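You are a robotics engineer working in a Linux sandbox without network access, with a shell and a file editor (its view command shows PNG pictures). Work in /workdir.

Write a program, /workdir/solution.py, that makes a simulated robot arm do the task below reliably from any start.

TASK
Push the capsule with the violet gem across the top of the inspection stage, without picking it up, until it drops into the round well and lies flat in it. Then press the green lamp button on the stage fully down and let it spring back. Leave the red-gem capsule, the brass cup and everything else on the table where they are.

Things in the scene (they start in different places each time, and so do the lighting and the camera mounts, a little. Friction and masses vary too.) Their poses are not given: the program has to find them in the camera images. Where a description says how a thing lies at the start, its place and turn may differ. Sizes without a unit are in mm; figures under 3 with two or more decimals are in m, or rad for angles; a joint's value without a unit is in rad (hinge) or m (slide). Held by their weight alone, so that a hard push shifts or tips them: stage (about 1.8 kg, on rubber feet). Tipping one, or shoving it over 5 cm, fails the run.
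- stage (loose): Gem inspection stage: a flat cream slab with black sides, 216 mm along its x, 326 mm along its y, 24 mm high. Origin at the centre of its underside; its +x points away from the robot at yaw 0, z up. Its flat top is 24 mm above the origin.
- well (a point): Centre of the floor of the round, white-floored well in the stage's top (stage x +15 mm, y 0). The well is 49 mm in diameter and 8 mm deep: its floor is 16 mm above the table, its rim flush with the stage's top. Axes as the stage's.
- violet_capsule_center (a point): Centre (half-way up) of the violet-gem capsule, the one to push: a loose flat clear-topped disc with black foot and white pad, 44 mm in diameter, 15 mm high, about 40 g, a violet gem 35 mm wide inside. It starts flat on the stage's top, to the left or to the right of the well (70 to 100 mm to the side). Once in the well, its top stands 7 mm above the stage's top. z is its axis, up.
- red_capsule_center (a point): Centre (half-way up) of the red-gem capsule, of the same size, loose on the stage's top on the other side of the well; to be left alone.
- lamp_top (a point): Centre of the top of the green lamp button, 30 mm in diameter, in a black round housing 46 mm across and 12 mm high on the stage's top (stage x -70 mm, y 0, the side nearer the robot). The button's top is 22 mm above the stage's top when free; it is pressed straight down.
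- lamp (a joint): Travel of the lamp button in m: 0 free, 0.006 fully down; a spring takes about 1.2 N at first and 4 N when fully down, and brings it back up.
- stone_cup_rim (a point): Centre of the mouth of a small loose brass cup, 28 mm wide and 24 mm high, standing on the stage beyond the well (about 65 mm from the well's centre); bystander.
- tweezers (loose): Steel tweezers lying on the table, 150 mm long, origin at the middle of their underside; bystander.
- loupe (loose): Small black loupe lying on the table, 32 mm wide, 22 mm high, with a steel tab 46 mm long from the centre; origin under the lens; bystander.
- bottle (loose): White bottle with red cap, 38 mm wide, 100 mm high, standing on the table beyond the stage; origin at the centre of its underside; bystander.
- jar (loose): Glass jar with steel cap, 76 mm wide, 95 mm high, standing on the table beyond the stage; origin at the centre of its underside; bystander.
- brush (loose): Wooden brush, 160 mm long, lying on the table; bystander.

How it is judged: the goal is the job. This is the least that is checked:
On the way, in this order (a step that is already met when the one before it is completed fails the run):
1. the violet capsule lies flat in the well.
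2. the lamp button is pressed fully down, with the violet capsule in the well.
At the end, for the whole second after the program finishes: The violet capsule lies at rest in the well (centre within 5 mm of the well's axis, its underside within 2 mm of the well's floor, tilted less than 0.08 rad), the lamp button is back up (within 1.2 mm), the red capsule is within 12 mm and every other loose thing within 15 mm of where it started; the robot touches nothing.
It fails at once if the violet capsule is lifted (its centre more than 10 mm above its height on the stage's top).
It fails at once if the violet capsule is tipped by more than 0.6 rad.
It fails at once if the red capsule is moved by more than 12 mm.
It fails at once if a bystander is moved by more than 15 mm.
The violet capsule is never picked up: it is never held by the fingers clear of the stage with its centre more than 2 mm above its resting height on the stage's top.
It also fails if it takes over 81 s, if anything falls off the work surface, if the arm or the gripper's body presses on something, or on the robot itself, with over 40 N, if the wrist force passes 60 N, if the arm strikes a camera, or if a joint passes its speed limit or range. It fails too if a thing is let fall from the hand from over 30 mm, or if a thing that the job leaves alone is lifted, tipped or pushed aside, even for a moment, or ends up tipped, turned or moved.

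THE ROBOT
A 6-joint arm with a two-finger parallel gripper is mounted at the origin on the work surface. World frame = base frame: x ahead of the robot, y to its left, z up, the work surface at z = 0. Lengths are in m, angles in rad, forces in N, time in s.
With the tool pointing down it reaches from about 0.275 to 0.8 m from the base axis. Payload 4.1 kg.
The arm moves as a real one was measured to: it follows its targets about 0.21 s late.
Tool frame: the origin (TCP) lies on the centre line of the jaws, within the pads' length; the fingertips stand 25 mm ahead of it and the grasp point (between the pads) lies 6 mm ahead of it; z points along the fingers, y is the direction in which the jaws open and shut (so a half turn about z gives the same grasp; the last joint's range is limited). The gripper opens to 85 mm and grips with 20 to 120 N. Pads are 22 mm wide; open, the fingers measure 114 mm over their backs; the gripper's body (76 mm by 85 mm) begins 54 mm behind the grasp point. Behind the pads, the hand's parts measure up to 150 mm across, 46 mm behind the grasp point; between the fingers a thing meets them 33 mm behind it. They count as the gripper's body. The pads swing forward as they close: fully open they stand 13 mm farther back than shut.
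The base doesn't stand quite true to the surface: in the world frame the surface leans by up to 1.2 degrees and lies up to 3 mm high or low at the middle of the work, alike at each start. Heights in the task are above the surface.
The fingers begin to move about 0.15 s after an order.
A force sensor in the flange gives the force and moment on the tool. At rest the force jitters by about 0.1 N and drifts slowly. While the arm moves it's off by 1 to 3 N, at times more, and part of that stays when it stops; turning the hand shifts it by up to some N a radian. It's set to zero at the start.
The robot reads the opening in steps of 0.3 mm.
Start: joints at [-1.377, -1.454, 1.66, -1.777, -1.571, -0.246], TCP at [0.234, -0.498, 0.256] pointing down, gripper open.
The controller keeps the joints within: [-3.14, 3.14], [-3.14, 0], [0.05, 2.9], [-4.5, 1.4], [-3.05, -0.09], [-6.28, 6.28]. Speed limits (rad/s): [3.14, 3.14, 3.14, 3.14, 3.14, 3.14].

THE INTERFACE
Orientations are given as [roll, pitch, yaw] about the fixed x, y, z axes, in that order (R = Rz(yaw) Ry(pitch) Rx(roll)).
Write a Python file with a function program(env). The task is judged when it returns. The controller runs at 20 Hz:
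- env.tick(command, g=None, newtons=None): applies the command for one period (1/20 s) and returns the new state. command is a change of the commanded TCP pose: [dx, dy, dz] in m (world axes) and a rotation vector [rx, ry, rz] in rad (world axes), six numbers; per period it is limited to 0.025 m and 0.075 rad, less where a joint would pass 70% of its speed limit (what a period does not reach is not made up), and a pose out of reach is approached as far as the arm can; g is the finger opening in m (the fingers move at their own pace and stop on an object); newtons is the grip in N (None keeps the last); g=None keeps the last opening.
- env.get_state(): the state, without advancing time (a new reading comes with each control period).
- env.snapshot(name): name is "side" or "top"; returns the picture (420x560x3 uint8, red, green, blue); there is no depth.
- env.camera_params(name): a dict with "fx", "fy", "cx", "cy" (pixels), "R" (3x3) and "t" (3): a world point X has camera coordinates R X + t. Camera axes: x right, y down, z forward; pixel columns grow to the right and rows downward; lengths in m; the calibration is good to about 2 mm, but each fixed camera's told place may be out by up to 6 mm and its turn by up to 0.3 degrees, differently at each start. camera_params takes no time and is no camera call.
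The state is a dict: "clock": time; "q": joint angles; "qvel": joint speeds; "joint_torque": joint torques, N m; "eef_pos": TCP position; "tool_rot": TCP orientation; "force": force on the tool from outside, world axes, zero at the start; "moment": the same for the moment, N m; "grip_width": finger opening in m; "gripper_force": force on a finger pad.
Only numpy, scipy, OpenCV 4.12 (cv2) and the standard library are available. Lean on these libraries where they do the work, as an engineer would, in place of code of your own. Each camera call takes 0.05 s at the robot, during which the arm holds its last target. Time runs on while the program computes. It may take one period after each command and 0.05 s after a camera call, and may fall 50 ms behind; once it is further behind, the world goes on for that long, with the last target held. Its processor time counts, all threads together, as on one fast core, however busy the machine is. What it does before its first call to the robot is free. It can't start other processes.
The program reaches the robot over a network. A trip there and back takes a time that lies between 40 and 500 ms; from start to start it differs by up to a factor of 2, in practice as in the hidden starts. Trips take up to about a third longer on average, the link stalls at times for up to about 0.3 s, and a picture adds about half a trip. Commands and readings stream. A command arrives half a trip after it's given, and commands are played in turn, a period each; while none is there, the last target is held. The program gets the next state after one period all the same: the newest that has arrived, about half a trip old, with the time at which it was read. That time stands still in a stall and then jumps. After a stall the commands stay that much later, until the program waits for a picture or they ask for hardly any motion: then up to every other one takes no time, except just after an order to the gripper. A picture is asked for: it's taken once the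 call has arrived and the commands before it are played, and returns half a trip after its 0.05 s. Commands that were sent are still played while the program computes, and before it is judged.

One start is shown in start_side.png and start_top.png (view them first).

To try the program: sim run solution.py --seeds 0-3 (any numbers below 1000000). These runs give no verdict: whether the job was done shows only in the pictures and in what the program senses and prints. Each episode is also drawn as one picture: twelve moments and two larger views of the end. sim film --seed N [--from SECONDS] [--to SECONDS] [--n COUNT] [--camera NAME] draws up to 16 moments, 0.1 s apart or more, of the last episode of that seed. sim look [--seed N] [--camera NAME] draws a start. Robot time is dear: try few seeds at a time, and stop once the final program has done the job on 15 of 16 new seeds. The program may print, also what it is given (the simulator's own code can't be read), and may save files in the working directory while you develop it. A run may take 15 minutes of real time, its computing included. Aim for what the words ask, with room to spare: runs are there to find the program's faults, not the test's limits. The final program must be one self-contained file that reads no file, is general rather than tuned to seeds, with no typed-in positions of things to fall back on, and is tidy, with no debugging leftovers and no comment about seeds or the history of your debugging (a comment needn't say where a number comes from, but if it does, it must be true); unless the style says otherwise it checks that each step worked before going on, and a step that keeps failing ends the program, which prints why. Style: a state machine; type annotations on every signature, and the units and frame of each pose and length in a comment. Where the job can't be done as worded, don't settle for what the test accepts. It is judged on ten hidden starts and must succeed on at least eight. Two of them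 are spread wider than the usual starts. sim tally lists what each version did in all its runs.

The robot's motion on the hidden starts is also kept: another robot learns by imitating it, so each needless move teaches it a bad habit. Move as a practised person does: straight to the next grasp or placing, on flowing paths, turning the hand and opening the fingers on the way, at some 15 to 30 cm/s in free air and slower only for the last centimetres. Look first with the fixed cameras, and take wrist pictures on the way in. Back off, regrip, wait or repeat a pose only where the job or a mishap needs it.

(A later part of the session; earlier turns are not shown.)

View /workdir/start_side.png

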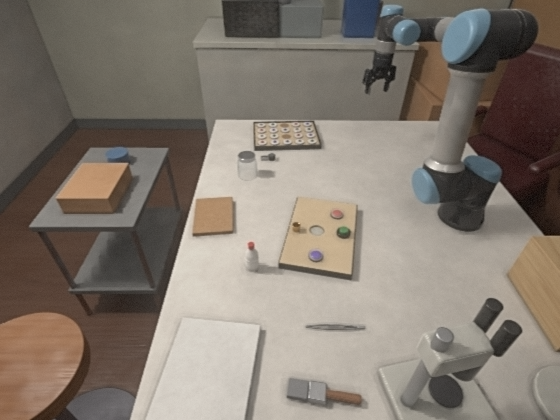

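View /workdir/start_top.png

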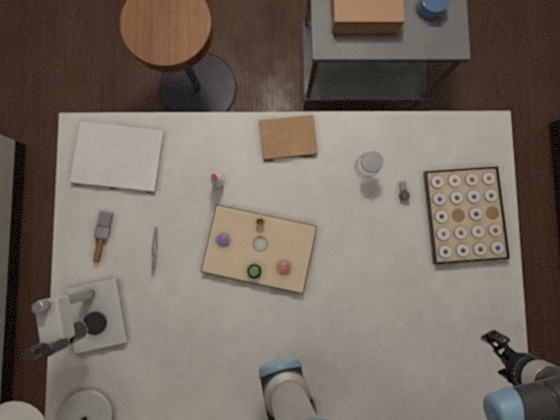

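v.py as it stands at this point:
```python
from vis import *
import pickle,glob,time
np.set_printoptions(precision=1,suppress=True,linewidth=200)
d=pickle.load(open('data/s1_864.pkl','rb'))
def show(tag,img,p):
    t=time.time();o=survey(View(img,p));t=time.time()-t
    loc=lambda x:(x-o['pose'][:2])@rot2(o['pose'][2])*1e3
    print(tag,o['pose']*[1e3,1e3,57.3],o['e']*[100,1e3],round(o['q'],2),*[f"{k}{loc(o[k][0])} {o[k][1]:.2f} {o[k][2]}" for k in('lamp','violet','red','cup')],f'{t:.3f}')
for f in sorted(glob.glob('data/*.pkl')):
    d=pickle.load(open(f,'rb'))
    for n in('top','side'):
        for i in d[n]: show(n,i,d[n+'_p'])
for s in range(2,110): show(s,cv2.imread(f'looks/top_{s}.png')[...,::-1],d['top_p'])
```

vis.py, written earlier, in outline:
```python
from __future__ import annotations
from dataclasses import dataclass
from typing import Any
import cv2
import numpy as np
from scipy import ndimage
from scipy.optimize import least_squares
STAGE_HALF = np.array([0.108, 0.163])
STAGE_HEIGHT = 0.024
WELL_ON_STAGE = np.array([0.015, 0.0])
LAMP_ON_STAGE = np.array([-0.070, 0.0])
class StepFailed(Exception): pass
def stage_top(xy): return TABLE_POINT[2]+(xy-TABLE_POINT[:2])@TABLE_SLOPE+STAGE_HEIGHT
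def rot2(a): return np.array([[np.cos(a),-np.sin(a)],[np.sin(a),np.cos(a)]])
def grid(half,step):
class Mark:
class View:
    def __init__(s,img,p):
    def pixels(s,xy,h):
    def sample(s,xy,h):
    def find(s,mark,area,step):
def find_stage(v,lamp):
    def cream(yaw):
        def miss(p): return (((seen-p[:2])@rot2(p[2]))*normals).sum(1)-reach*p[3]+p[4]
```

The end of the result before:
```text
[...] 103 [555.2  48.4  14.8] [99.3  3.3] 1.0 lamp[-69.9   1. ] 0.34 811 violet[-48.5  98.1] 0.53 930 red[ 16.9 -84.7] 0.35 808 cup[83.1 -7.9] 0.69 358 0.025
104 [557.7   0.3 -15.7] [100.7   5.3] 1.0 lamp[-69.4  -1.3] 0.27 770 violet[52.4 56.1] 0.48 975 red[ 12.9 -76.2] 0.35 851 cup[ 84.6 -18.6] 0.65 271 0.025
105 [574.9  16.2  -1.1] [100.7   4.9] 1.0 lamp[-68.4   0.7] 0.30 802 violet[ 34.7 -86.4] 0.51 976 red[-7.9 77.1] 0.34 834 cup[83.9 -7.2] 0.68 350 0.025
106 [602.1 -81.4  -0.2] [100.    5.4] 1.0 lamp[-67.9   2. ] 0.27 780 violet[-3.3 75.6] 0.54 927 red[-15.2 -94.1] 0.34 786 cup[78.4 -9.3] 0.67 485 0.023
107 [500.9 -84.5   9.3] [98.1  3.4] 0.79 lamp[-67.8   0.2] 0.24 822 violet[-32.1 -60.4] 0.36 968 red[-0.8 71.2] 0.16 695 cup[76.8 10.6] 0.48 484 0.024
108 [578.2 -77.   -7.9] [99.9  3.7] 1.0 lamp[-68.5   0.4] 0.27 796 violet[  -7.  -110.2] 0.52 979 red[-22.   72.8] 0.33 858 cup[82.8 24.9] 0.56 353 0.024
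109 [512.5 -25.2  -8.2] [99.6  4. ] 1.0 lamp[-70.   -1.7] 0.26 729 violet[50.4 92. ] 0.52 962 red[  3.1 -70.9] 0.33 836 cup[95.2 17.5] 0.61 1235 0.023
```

```bash
cd /workdir; cat > mot.py <<'E'
import pickle,os
from scipy.spatial.transform import Rotation as Rot
class Arm:
    def __init__(s,env):
        s.env=env; s.st=env.get_state(); s.pos=np.array(s.st['eef_pos']); s.yaw=s.st['tool_rot'][2]; s.log=[]
    def step(s,p,yaw,g=None):
        s.st=s.env.tick([*(p-s.pos),0,0,yaw-s.yaw],g,20); s.pos=np.array(p); s.yaw=yaw
        s.log.append([s.st['clock'],*p,*s.st['eef_pos'],*s.st['force'],s.st['grip_width']])
    def go(s,p,yaw,T,g=None):
        p0,y0=s.pos,s.yaw;n=int(T*20)
        for i in range(1,n+1):
            u=i/n;u=u*u*(3-2*u); s.step(p0+(np.array(p)-p0)*u,y0+(yaw-y0)*u,g)
    def wait(s,T,g=None): s.go(s.pos,s.yaw,T,g)
E
cat vis.py mot.py > probe.py; cat >> probe.py <<'E'
def program(env):
    a=Arm(env);d={}
    for n in('top','side'): d[n]=[env.snapshot(n)]; d[n+'_p']=env.camera_params(n)
    o=survey(View(d['top'][0],d['top_p']));pose=o['pose']
    W=lambda l:pose[:2]+rot2(pose[2])@np.array(l)
    yaw=pose[2]-np.pi/2
    first=True;d['probes']=[]
    for l,g in [((-.07,-.135),0),((.075,-.14),0),((.075,.14),0),((-.07,.135),0),((-.065,.135),.028)]:
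        xy=W(l)
        a.go([*xy,.15 if first else .10],yaw,3 if first else 1.6,g); first=False
        a.go([*xy,.049+.008],yaw,1.2); a.wait(.9)
        f0=np.mean([r[9] for r in a.log[-4:]]);i0=len(a.log)
        while a.st['force'][2]-f0<2.5 and a.pos[2]>.038: a.step(a.pos-[0,0,.003/20],yaw)
        a.wait(.9)
        L=np.array(a.log[i0:]);d['probes'].append(L)
        print(xy,g,'f0',f0,'end',L[-1].round(4))
        a.go([*xy,.10],yaw,.7)
    d['log']=np.array(a.log)
    pickle.dump(d,open(f'data/p_{os.getpid()}.pkl','wb'))
E
sim run probe.py --seeds 1; cat > v.py <<'E'
import pickle,glob,numpy as np
np.set_printoptions(precision=2,suppress=True,linewidth=200)
for f in glob.glob('data/p_*'):
    d=pickle.load(open(f,'rb'))
    for L in d['probes']: print((L[-32::2][:,[0,3,4,5,6,7,8,9]]*[1,1e3,1e3,1e3,1e3,1,1,1]))
E
python3 v.py
```

```text
seed 1: ran (47.41 s)
  peaks (forces smoothed over 0.04 s; joint_speed as a share of its limit): {'wrist_N': 35.76, 'joint_speed': 0.18}
  printed:
    [ 0.57337133 -0.11794712] 0 f0 0.463747846711537 end [ 10.5917   0.5734  -0.1179   0.0458   0.5735  -0.118    0.047  -12.9303
       4.5469  25.042    0.    ]
    [ 0.71281435 -0.07787661] 0 f0 0.1687825242957302 end [ 20.0417   0.7128  -0.0779   0.0446   0.713   -0.0779   0.0459 -10.1861
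       0.9718  17.317    0.    ]
    [0.62625459 0.18840784] 0 f0 0.18793146665604873 end [ 28.5917   0.6263   0.1884   0.0473   0.6264   0.1885   0.0485 -10.7763
      -2.0014  19.9873   0.    ]
    [0.489903   0.13882717] 0 f0 0.5767756797672415 end [ 36.7833   0.4899   0.1388   0.0483   0.4901   0.1389   0.0495 -16.9367
      -1.3668  32.436    0.    ]
    [0.49465808 0.14037288] 0.028 f0 0.2968467870599947 end [ 4.50917e+01  4.94700e-01  1.40400e-01  4.80000e-02  4.94900e-01
      1.40400e-01  4.92000e-02 -1.37371e+01 -1.33760e+00  2.98959e+01
      2.80000e-02]
seed 1 drawn, picture: /workdir/pics/film_3_1.png
1 run
[[   9.04   47.7   573.37 -117.94   49.24   -0.45    0.16    0.03]
 [   9.12   47.4   573.36 -117.94   48.99   -0.67   -0.06    0.42]
 [   9.23   47.1   573.37 -117.95   48.67   -0.1     0.14    0.66]
 [   9.32   46.8   573.37 -117.95   48.4    -0.53    0.53    0.58]
 [   9.44   46.5   573.37 -117.95   48.05   -0.5     0.07    0.37]
 [   9.54   46.2   573.37 -117.95   47.75   -0.14    0.41    0.33]
 [   9.62   45.9   573.37 -117.95   47.5    -0.07    0.24    0.88]
 [   9.73   45.75  573.4  -117.96   47.3    -2.27    1.3     5.88]
 [   9.84   45.75  573.43 -117.96   47.21   -5.16    2.09   10.78]
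 [   9.94   45.75  573.46 -117.97   47.13   -7.77    2.91   14.94]
 [  10.04   45.75  573.49 -117.98   47.06   -9.82    3.33   19.51]
 [  10.14   45.75  573.51 -117.98   47.    -11.63    4.01   23.  ]
 [  10.23   45.75  573.52 -117.98   46.97  -12.36    4.29   24.3 ]
 [  10.32   45.75  573.53 -117.98   46.96  -12.57    4.38   24.76]
 [  10.43   45.75  573.53 -117.98   46.96  -12.68    4.52   25.26]
 [  10.53   45.75  573.54 -117.98   46.96  -12.63    4.45   24.91]]
[[ 18.49  46.5  712.81 -77.87  48.04  -0.78  -0.06   0.59]
 [ 18.59  46.2  712.81 -77.87  47.75  -0.47   0.04   0.18]
 [ 18.69  45.9  712.81 -77.87  47.44   0.14  -0.21   0.3 ]
 [ 18.78  45.6  712.81 -77.87  47.17  -0.39  -0.16  -0.01]
 [ 18.89  45.3  712.81 -77.87  46.84  -0.11  -0.55   0.23]
 [ 18.99  45.   712.81 -77.87  46.55   0.26  -0.73   0.34]
 [ 19.07  44.7  712.81 -77.87  46.29   0.08  -1.09   0.14]
 [ 19.18  44.55 712.84 -77.88  46.16  -2.26  -0.53   4.31]
 [ 19.29  44.55 712.87 -77.88  46.08  -3.68   0.13   7.3 ]
 [ 19.38  44.55 712.89 -77.88  46.02  -5.34   0.43  10.2 ]
 [ 19.48  44.55 712.91 -77.87  45.95  -7.11   0.35  13.11]
 [ 19.59  44.55 712.94 -77.87  45.9   -8.83   0.79  15.65]
 [ 19.69  44.55 712.95 -77.87  45.88  -9.6    0.95  16.86]
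 [ 19.78  44.55 712.95 -77.88  45.87  -9.96   1.04  17.02]
 [ 19.88  44.55 712.95 -77.88  45.87  -9.84   1.16  17.05]
 [ 19.98  44.55 712.95 -77.88  45.87 -10.01   1.26  17.19]]
[[ 27.02  49.2  626.25 188.41  50.8    0.03   0.14  -0.29]
 [ 27.13  48.9  626.25 188.41  50.47   0.22  -0.52  -0.07]
 [ 27.24  48.6  626.25 188.41  50.14   0.02  -0.09  -0.13]
 [ 27.34  48.3  626.25 188.41  49.85   0.17  -0.08  -0.19]
 [ 27.43  48.   626.25 188.41  49.57  -0.24   0.11  -0.32]
 [ 27.54  47.7  626.25 188.41  49.24   0.09   0.03  -0.27]
 [ 27.63  47.4  626.25 188.41  48.97  -0.29   0.01   0.  ]
 [ 27.73  47.25 626.29 188.42  48.84  -2.55  -0.42   4.57]
 [ 27.83  47.25 626.32 188.43  48.77  -4.25  -0.58   8.24]
 [ 27.93  47.25 626.34 188.43  48.68  -6.28  -0.7   11.66]
 [ 28.03  47.25 626.37 188.44  48.62  -8.14  -1.29  15.43]
 [ 28.13  47.25 626.4  188.45  48.56  -9.65  -1.65  18.14]
 [ 28.23  47.25 626.41 188.45  48.54 -10.28  -1.78  19.07]
 [ 28.34  47.25 626.41 188.45  48.53 -10.49  -1.91  19.58]
 [ 28.44  47.25 626.42 188.46  48.53 -10.47  -2.02  19.89]
 [ 28.54  47.25 626.41 188.45  48.52 -10.89  -2.28  19.88]]
[[ 35.23  50.25 489.89 138.83  51.82  -0.28   0.41   0.69]
 [ 35.33  49.95 489.9  138.83  51.55  -0.18   0.09   0.67]
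 [ 35.44  49.65 489.9  138.83  51.2   -0.46  -0.14   0.67]
 [ 35.53  49.35 489.9  138.83  50.92  -0.52  -0.27   0.41]
 [ 35.63  49.05 489.89 138.83  50.62  -0.26  -0.26   0.21]
 [ 35.73  48.75 489.89 138.83  50.34  -0.69   0.15   0.5 ]
 [ 35.83  48.45 489.9  138.83  50.02  -0.76   0.77   0.66]
 [ 35.93  48.3  489.93 138.84  49.86  -3.7   -0.02   7.59]
 [ 36.04  48.3  489.98 138.85  49.76  -7.15  -0.23  13.97]
 [ 36.13  48.3  490.01 138.86  49.68  -9.7   -0.51  19.1 ]
 [ 36.24  48.3  490.05 138.87  49.59 -13.18  -0.71  25.27]
 [ 36.33  48.3  490.08 138.88  49.52 -15.37  -1.19  29.32]
 [ 36.43  48.3  490.09 138.88  49.49 -16.31  -1.31  31.25]
 [ 36.54  48.3  490.1  138.89  49.48 -16.94  -1.14  32.23]
 [ 36.64  48.3  490.1  138.89  49.47 -16.69  -1.37  32.08]
 [ 36.74  48.3  490.11 138.89  49.47 -16.85  -1.46  32.36]]
[[ 43.52  49.95 494.65 140.37  51.55   0.15   0.21  -0.08]
 [ 43.63  49.65 494.65 140.37  51.22   0.15   0.01  -0.16]
 [ 43.74  49.35 494.64 140.38  50.9   -0.09  -0.1   -0.62]
 [ 43.82  49.05 494.65 140.37  50.67   0.75  -0.11  -0.14]
 [ 43.92  48.75 494.65 140.38  50.34   0.24  -0.59   0.54]
 [ 44.04  48.45 494.65 140.38  49.99  -0.27   0.06   0.37]
 [ 44.12  48.15 494.64 140.37  49.74  -0.02  -0.23   1.08]
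 [ 44.24  48.   494.7  140.38  49.58  -3.29  -0.28   8.21]
 [ 44.33  48.   494.74 140.4   49.49  -5.3   -0.29  12.56]
 [ 44.42  48.   494.78 140.4   49.41  -7.75  -0.31  17.24]
 [ 44.52  48.   494.83 140.41  49.3  -10.23  -0.67  22.83]
 [ 44.64  48.   494.87 140.42  49.21 -12.28  -0.83  27.43]
 [ 44.73  48.   494.88 140.43  49.18 -13.01  -1.1   28.98]
 [ 44.83  48.   494.89 140.43  49.17 -13.64  -1.18  29.61]
 [ 44.92  48.   494.89 140.43  49.17 -13.82  -1.19  29.59]
 [ 45.02  48.   494.89 140.43  49.16 -13.75  -1.15  30.12]]
```

```bash
cd /workdir; python3 -c "
import numpy as np
P=np.array([[.5734,-.1179,47.45],[.7128,-.0779,46.27],[.6263,.1884,48.97],[.4899,.1388,50.0]])
A=np.c_[np.ones(4),P[:,0]-.55,P[:,1]];c=np.linalg.lstsq(A,P[:,2]-49)[0];print(c,A@c-P[:,2]+49)"
sed -i 's/^TABLE_POINT=.*/TABLE_POINT=np.array([0.55,0,-0.00052]); TABLE_SLOPE=np.array([-0.0102,0.0066])/' vis.py
cat vis.py mot.py > probe.py; cat >> probe.py <<'E'
def program(env):
    a=Arm(env);d={'pics':[]}
    for n in('top','side'): d[n]=[env.snapshot(n)]; d[n+'_p']=env.camera_params(n)
    o=survey(View(d['top'][0],d['top_p']));pose=o['pose']
    well=pose[:2]+rot2(pose[2])@WELL_ON_STAGE; cap=o['violet'][0]; lamp=o['lamp'][0]
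    u=(well-cap)/np.linalg.norm(well-cap); yaw=np.arctan2(u[1],u[0]); yaw=yaw-np.pi if yaw>0 else yaw
    P=lambda xy,h:[*xy,stage_top(xy)+.025+h]
    def pics(tag):
        a.wait(.5); d['pics'].append((tag,a.pos.copy(),yaw,env.snapshot('top'),env.snapshot('side')))
    s=cap-u*.045
    a.go(P(s,.10),yaw,3,.028); a.go(P(s,.009),yaw,1.2); pics('behind')
    a.go(P(well-u*.058,.009),yaw,1.6); pics('mid')
    a.go(P(well-u*.036,.009),yaw,1.); pics('tip')
    a.go(P(well-u*.020,.009),yaw,1.); pics('end')
    a.go(P(well-u*.020,.045),yaw,.7); a.go(P(lamp,.035),yaw,1,0); pics('lamp')
    a.go(P(lamp,.0175),yaw,1); a.wait(.8)
    f0=a.st['force'][2]
    while a.st['force'][2]<7: a.step(a.pos-[0,0,.001/20],yaw)
    a.wait(.7);a.go(P(lamp,.05),yaw,.7);a.wait(.6)
    d['log']=np.array(a.log);d['geo']=(well,cap,lamp)
    pickle.dump(d,open(f'data/q_{os.getpid()}.pkl','wb'))
E
sim run probe.py --seeds 9; sim run probe.py --seeds 0; cat > v.py <<'E'
from vis import *
import pickle,glob,os
np.set_printoptions(precision=2,suppress=True,linewidth=200)
rows=[]
for f in sorted(glob.glob('data/q_*'),key=os.path.getmtime):
    d=pickle.load(open(f,'rb'));well,cap,lamp=d['geo'];L=d['log']
    for k,n in ((3,'top'),(4,'side')):
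        v=View(d[n][0],d[n+'_p']);u,w=v.pixels((well*2+cap)/3,0).astype(int)
        rows.append(np.hstack([cv2.resize(p[k][w-45:w+30,u-38:u+38],None,fx=5,fy=5,interpolation=cv2.INTER_CUBIC) for p in d['pics']]))
    h=lambda z:(z-stage_top(lamp)-.025)*1e3
    print(np.c_[L[:,0],h(L[:,3]),h(L[:,6]),L[:,7:10]][-120:-15:3]); print(abs(L[:-130,7:10]).max(0))
cv2.imwrite('v.png',np.vstack(rows)[...,::-1])
E
python3 v.py
```

View /workdir/v.png

```text
[ -0.5324163  -10.19786459   6.72536517] [-0.01396688  0.0134654  -0.01345457  0.01395605]
seed 9: ran (25.88 s)
  peaks (forces smoothed over 0.04 s; joint_speed as a share of its limit): {'wrist_N': 16.86, 'joint_speed': 0.39}
seed 9 drawn, picture: /workdir/pics/film_4_9.png
1 run
seed 0: ran (24.82 s)
  peaks (forces smoothed over 0.04 s; joint_speed as a share of its limit): {'wrist_N': 15.42, 'joint_speed': 0.22}
seed 0 drawn, picture: /workdir/pics/film_5_0.png
1 run
[[18.31 28.84 34.99 -0.42 -1.33 -0.65]
 [18.47 24.94 34.44 -0.6  -1.09 -0.59]
 [18.6  21.28 33.   -0.09 -0.67 -0.78]
 [18.77 18.56 29.93 -0.82 -1.01 -0.28]
 [18.92 17.5  26.35 -1.04 -0.94 -0.24]
 [19.06 17.5  22.93 -0.41 -2.12 -0.26]
 [19.22 17.5  19.85 -0.82 -1.13  1.23]
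 [19.37 17.5  18.27 -1.43 -1.    1.85]
 [19.52 17.5  17.77 -1.66 -1.33  2.43]
 [19.67 17.5  17.65 -2.03 -1.04  2.59]
 [19.79 17.4  17.62 -2.12 -1.04  2.59]
 [19.97 17.25 17.61 -2.05 -1.07  2.52]
 [20.11 17.1  17.6  -2.15 -1.26  2.58]
 [20.27 16.95 17.54 -2.08 -1.06  2.62]
 [20.41 16.8  17.42 -2.16 -0.8   2.73]
 [20.56 16.65 17.27 -2.58 -1.4   2.76]
 [20.7  16.5  17.14 -2.04 -1.06  3.  ]
 [20.86 16.35 16.98 -2.24 -1.06  3.32]
 [21.   16.2  16.84 -2.09 -1.28  3.16]
 [21.16 16.05 16.68 -2.44 -1.28  3.02]
 [21.32 15.9  16.53 -2.47 -1.07  2.86]
 [21.47 15.75 16.39 -2.63 -0.66  3.2 ]
 [21.61 15.6  16.25 -2.42 -0.71  3.01]
 [21.77 15.45 16.09 -2.78 -0.68  3.1 ]
 [21.91 15.3  15.96 -2.89 -0.5   2.84]
 [22.07 15.15 15.84 -3.31 -0.58  4.82]
 [22.21 15.   15.77 -4.64 -0.63  6.91]
 [22.35 14.95 15.7  -5.27 -0.66  8.61]
 [22.51 14.95 15.63 -6.24 -0.85 10.59]
 [22.67 14.95 15.56 -7.13 -1.26 13.1 ]
 [22.82 14.95 15.53 -7.71 -1.18 14.19]
 [22.96 14.95 15.52 -7.98 -1.3  14.24]
 [23.12 19.09 15.52 -8.28 -1.19 14.34]
 [23.26 28.75 15.52 -8.01 -1.2  14.54]
 [23.41 39.78 15.61 -6.75 -0.97 11.98]]
[2.11 2.33 2.13]
[[17.31 32.27 35.01  2.58 -1.38 -0.38]
 [17.46 28.84 34.95  2.54 -1.57 -0.42]
 [17.61 24.94 34.2   2.13 -1.12 -1.16]
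 [17.77 21.28 32.01  1.99 -0.95 -0.54]
 [17.91 18.56 29.    3.08 -1.19 -0.63]
 [18.06 17.5  25.33  3.1  -1.    0.15]
 [18.21 17.5  21.82  1.46 -1.5   0.07]
 [18.37 17.5  19.14  1.5  -2.01  2.4 ]
 [18.52 17.5  18.01  1.65 -1.47  3.33]
 [18.67 17.5  17.69  1.16 -1.05  3.1 ]
 [18.81 17.5  17.61  1.33 -0.98  3.27]
 [18.97 17.4  17.59  1.08 -0.92  3.12]
 [19.11 17.25 17.58  1.42 -1.3   3.26]
 [19.27 17.1  17.57  1.33 -1.1   3.05]
 [19.41 16.95 17.48  1.07 -1.13  3.04]
 [19.57 16.8  17.34  1.55 -1.08  3.35]
 [19.7  16.65 17.21  1.49 -0.79  3.2 ]
 [19.87 16.5  17.05  1.27 -1.05  3.5 ]
 [20.   16.35 16.92  1.29 -0.56  3.73]
 [20.16 16.2  16.76  1.44 -0.34  3.7 ]
 [20.31 16.05 16.61  1.01 -0.34  3.67]
 [20.47 15.9  16.45  1.36 -0.94  3.6 ]
 [20.62 15.75 16.31  1.61 -0.66  3.51]
 [20.76 15.6  16.17  1.69 -0.68  3.78]
 [20.92 15.45 16.01  0.88 -0.5   3.65]
 [21.05 15.3  15.88  0.99 -0.68  3.88]
 [21.19 15.15 15.78  0.31 -0.43  6.24]
 [21.37 15.1  15.7  -1.21  0.21  9.08]
 [21.51 15.1  15.63 -2.27  0.75 11.02]
 [21.66 15.1  15.56 -3.05  0.9  12.76]
 [21.81 15.1  15.55 -3.35  0.95 13.45]
 [21.97 15.1  15.54 -3.3   0.94 13.88]
 [22.09 19.22 15.54 -3.42  1.09 13.9 ]
 [22.27 28.84 15.54 -3.4   1.12 13.93]
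 [22.42 39.83 16.05  1.05 -0.1   3.2 ]]
[4.36 2.69 1.6 ]
```

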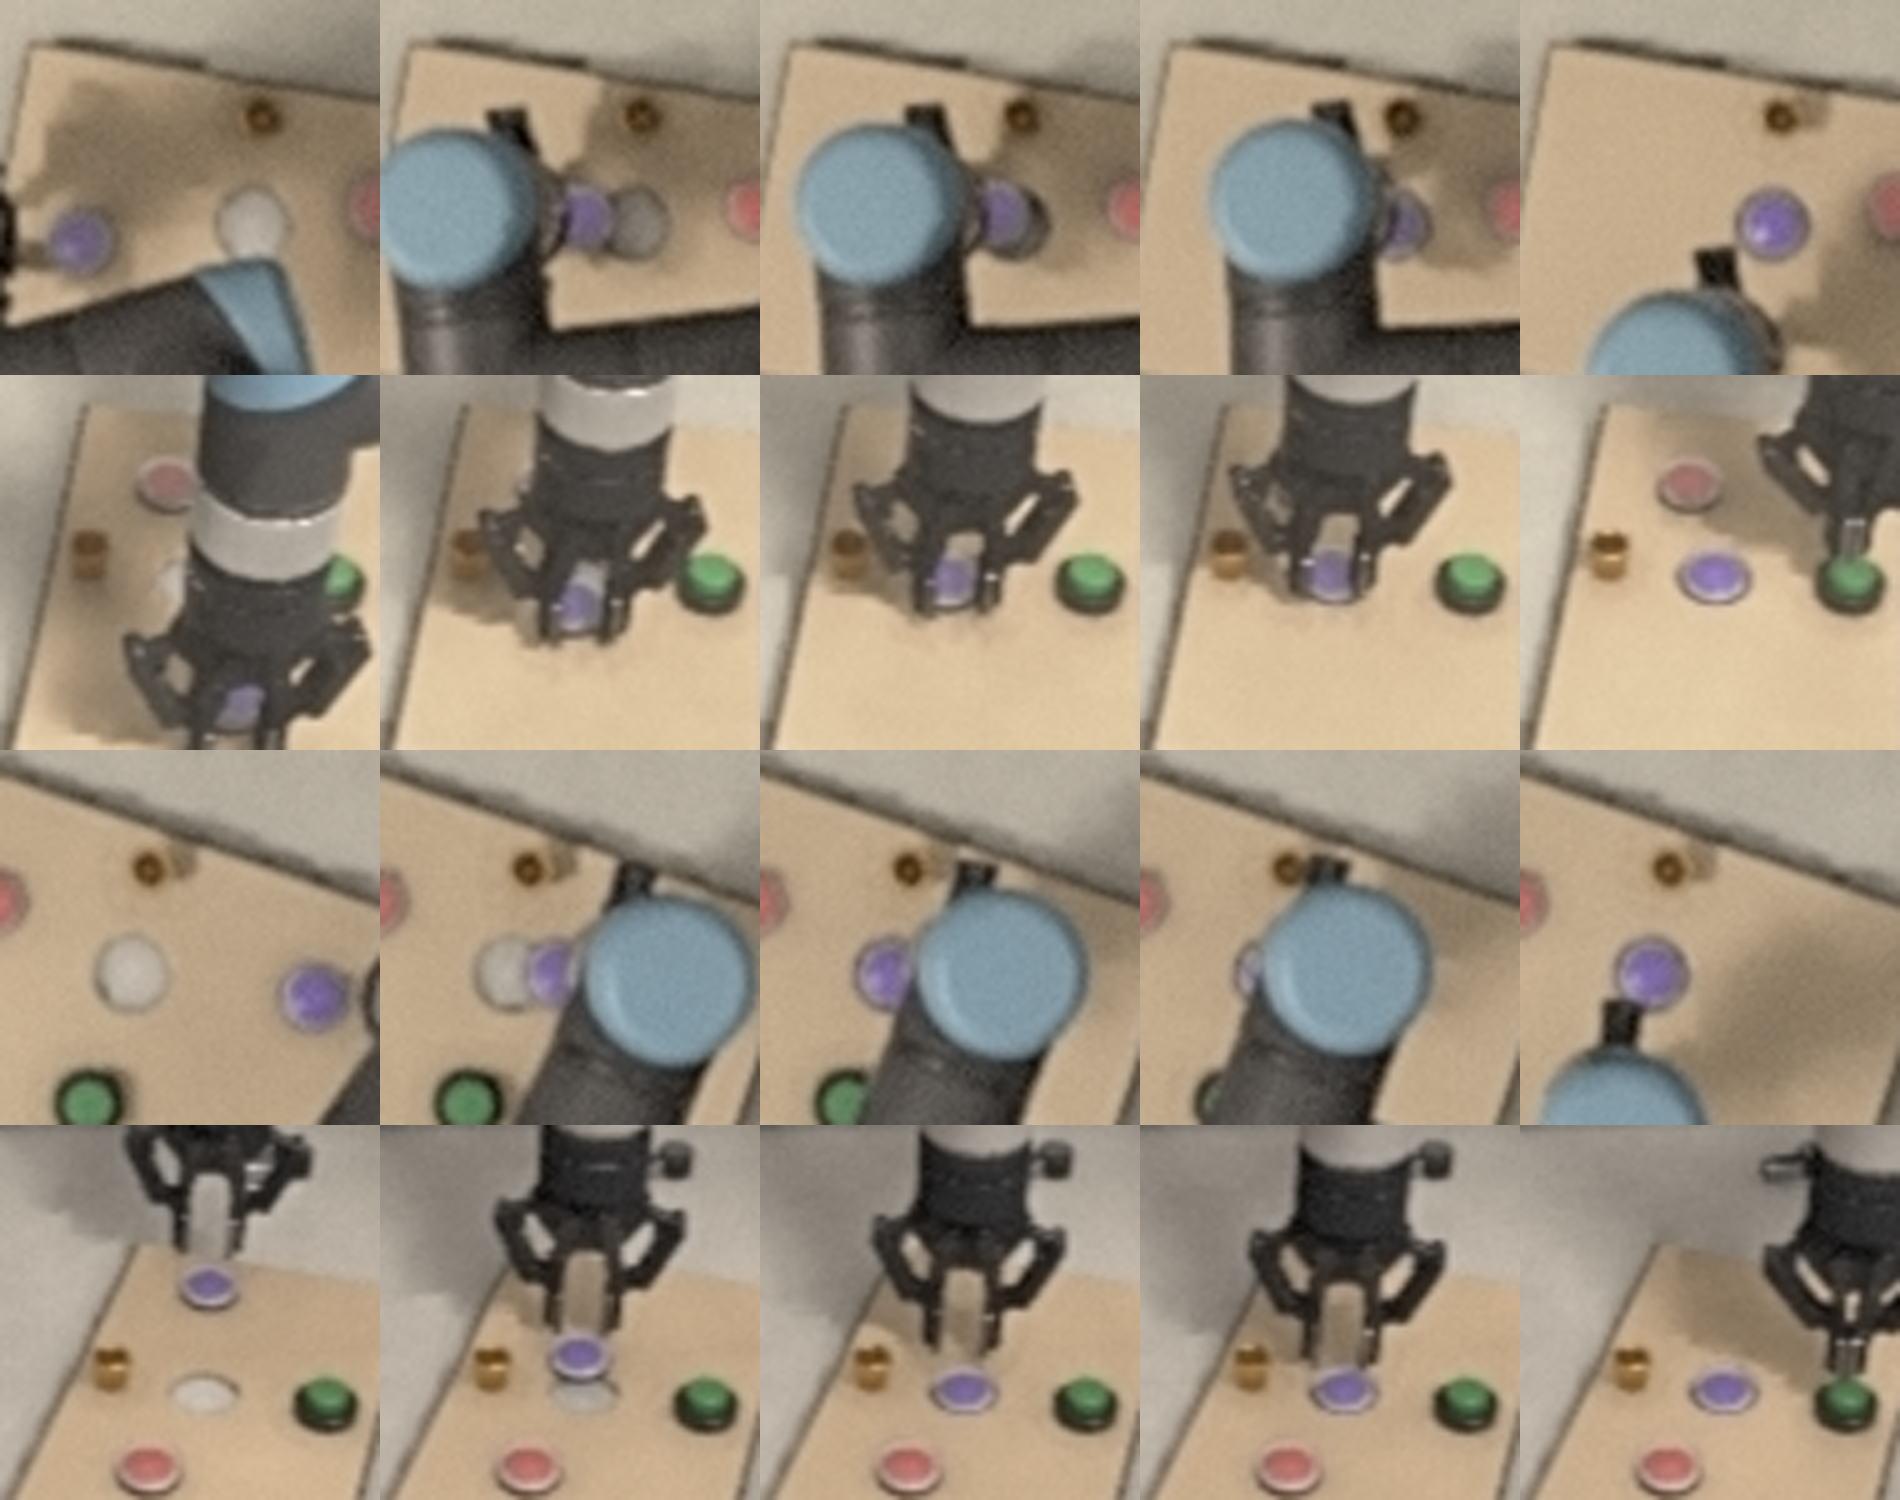

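```bash
cd /workdir; cat > v.py <<'E'
from vis import *
import pickle,glob,time
from scipy.special import ndtr
np.set_printoptions(precision=1,suppress=True,linewidth=200)
d=pickle.load(open('data/s1_864.pkl','rb'))
BRASS=Mark('b',(.83,0,-1),.015,0)
def ring(v,c,vio):
    a=np.linspace(0,2*np.pi,48,endpoint=False);u=np.c_[np.cos(a),np.sin(a)];r=np.arange(.016,.033,.0005)
    for _ in range(2):
        pts=c+u[:,None]*r[:,None];L=v.sample(pts,0).mean(-1)
        k=ndimage.gaussian_filter1d(L,4,axis=1,order=2,mode='nearest').argmax(1)
        s=pts[np.arange(48),k];s=s[np.linalg.norm(s-vio,axis=1)>.028]
        f=least_squares(lambda p:np.linalg.norm(s-p[:2],axis=1)-p[2],[*c,.0245],loss='cauchy',f_scale=.001);c=f.x[:2]
    return c,f.x[2]
def chroma(v,c,vio):
    g=grid((.04,.04),.002).reshape(1,-1,2);pts=c+g[:,np.linalg.norm(g[0],axis=1)<.04]
    pts=pts[:,np.linalg.norm(pts[0]-vio,axis=1)>.034]
    raw=v.sample(pts,0)[0]*v.white;m=raw[:,0]-raw[:,2];m/=np.percentile(m,80);pts=pts[0]
    def res(p):
        inside=ndtr((.0245-np.linalg.norm(pts-p[:2],axis=1))/.005)
        return (p[2]-p[3]*inside)*(1+(pts-c)@p[4:])-m
    f=least_squares(res,[*c,1,.5,0,0],x_scale=[.01,.01,1,1,10,10]);return f.x[:2],f.x[3],np.std(f.fun)
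R=[];tiles=[]
for s in range(2,110):
    img=cv2.imread(f'looks/top_{s}.png')[...,::-1];v=View(img,d['top_p']);o=survey(v);pose=o['pose'];Q=rot2(pose[2])
    w=pose[:2]+Q@WELL_ON_STAGE;vio=o['violet'][0];lamp=o['lamp'][0]
    a,r=ring(v,w,vio);b,amp,sd=chroma(v,w,vio)
    cup,pk,_=v.find(BRASS,pose[:2]+(grid((.025,.04),.002)+[.078,0])@Q.T,.002)
    u=(b-vio)/np.linalg.norm(b-vio);n=np.array([-u[1],u[0]]);D=np.linalg.norm(b-vio)
    def clr(c,r):
        x,y=(c-vio)@u,abs((c-vio)@n);return np.hypot(max(-.056-x,x-(D-.009),0),max(y-.0285,0))-r
    R.append(np.r_[(a-w)@Q,(b-w)@Q,(a-b)@Q,np.linalg.norm(a-lamp),np.linalg.norm(b-lamp),r,amp/10,sd/10,np.linalg.norm(cup-b),pk/10,clr(cup,.014),clr(lamp,.023),D]*1e3)
    far=((vio-.045*u-pose[:2])@Q)[0]+.065*abs(n@Q[:,0])
    im=img.copy()
    for t in(-.045,D-.02):
        P=np.array([vio+u*(t+i*.012)+n*j*.065 for i,j in((1,1),(1,-1),(-1,-1),(-1,1))]);cv2.polylines(im,[v.pixels(P,.07).round().astype(np.int32)],True,(255,0,0))
    x,y=v.pixels(pose[:2],0).astype(int);tiles.append((far,s,im[y-90:y+45,x-95:x+95]))
R=np.array(R)
for f in(np.mean,np.std,np.min,np.max):print(f(R,axis=0))
print(np.sort(R[:,-3])[:8],R[:,-3].argsort()[:8]+2,np.sort(R[:,-2])[:8],R[:,-2].argsort()[:8]+2,R[:,-1].argsort()[:5]+2)
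for i in np.linalg.norm(R[:,4:6],axis=1).argsort()[-6:]:print(i+2,R[i])
tiles.sort(key=lambda t:-t[0]);print([(round(t[0],3),t[1]) for t in tiles[:20]])
cv2.imwrite('v.png',cv2.resize(np.vstack([np.hstack([t[2] for t in tiles[i:i+5]]) for i in range(0,20,5)]),None,fx=2,fy=2)[...,::-1])
E
python3 v.py
```

View /workdir/v.png

```text
[ -0.2   0.2  -0.3   0.4   0.1  -0.2  83.7  83.6  22.1  54.8   2.3  67.5  21.2  29.3  30.8 100.4]
[ 0.6  0.9  0.7  1.1  0.3  0.4  0.9  0.9  0.4  4.4  0.4  2.2  4.3  9.5  9.3 21.4]
[-1.5 -1.9 -1.7 -1.7 -0.6 -1.3 81.7 81.4 21.2 41.3  1.6 62.7 11.   5.9  8.6 34.1]
[  1.    1.8   0.9   2.3   0.8   1.   85.3  85.3  22.9  66.1   3.5  72.5  31.4  55.6  48.6 140.2]
[ 5.9 10.5 10.8 13.1 15.2 16.4 17.  17.3] [ 25  34  74 109  65  89  33  94] [ 8.6  9.4 12.5 12.9 13.2 13.6 13.6 14.1] [ 71  56  61  86  84 107  70  10] [ 4 66 44 30 38]
55 [ -0.9   0.7  -1.7   1.5   0.8  -0.7  83.1  82.3  22.1  57.7   2.7  68.   24.2  46.7  21.8 109.2]
43 [ -0.8   1.   -0.9   2.    0.1  -1.   85.2  85.1  22.6  55.1   1.9  65.5  19.   22.7  34.3 117.2]
37 [ 0.2  0.8  0.1  1.9  0.1 -1.1 84.  83.9 22.4 55.3  2.  65.2 21.2 20.9 40.  87.6]
98 [-0.6 -1.7 -0.  -0.7 -0.6 -1.  82.8 83.5 22.5 53.2  2.3 64.9 23.3 21.5 40.7 85.1]
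4 [-0.5  0.2  0.1 -0.8 -0.6  1.  82.2 82.8 21.4 51.3  2.1 70.8 16.8 30.5 37.7 34.1]
66 [-0.8  0.2 -0.5  1.5 -0.3 -1.3 83.8 84.1 22.5 63.9  2.6 69.7 22.5 23.3 45.7 43.9]
[(np.float64(0.143), 73), (np.float64(0.142), 25), (np.float64(0.141), 74), (np.float64(0.14), 47), (np.float64(0.138), 99), (np.float64(0.137), 91), (np.float64(0.137), 75), (np.float64(0.135), 65), (np.float64(0.134), 32), (np.float64(0.134), 48), (np.float64(0.132), 26), (np.float64(0.132), 79), (np.float64(0.131), 104), (np.float64(0.131), 77), (np.float64(0.131), 3), (np.float64(0.127), 109), (np.float64(0.127), 78), (np.float64(0.125), 101), (np.float64(0.124), 98), (np.float64(0.124), 96)]
```

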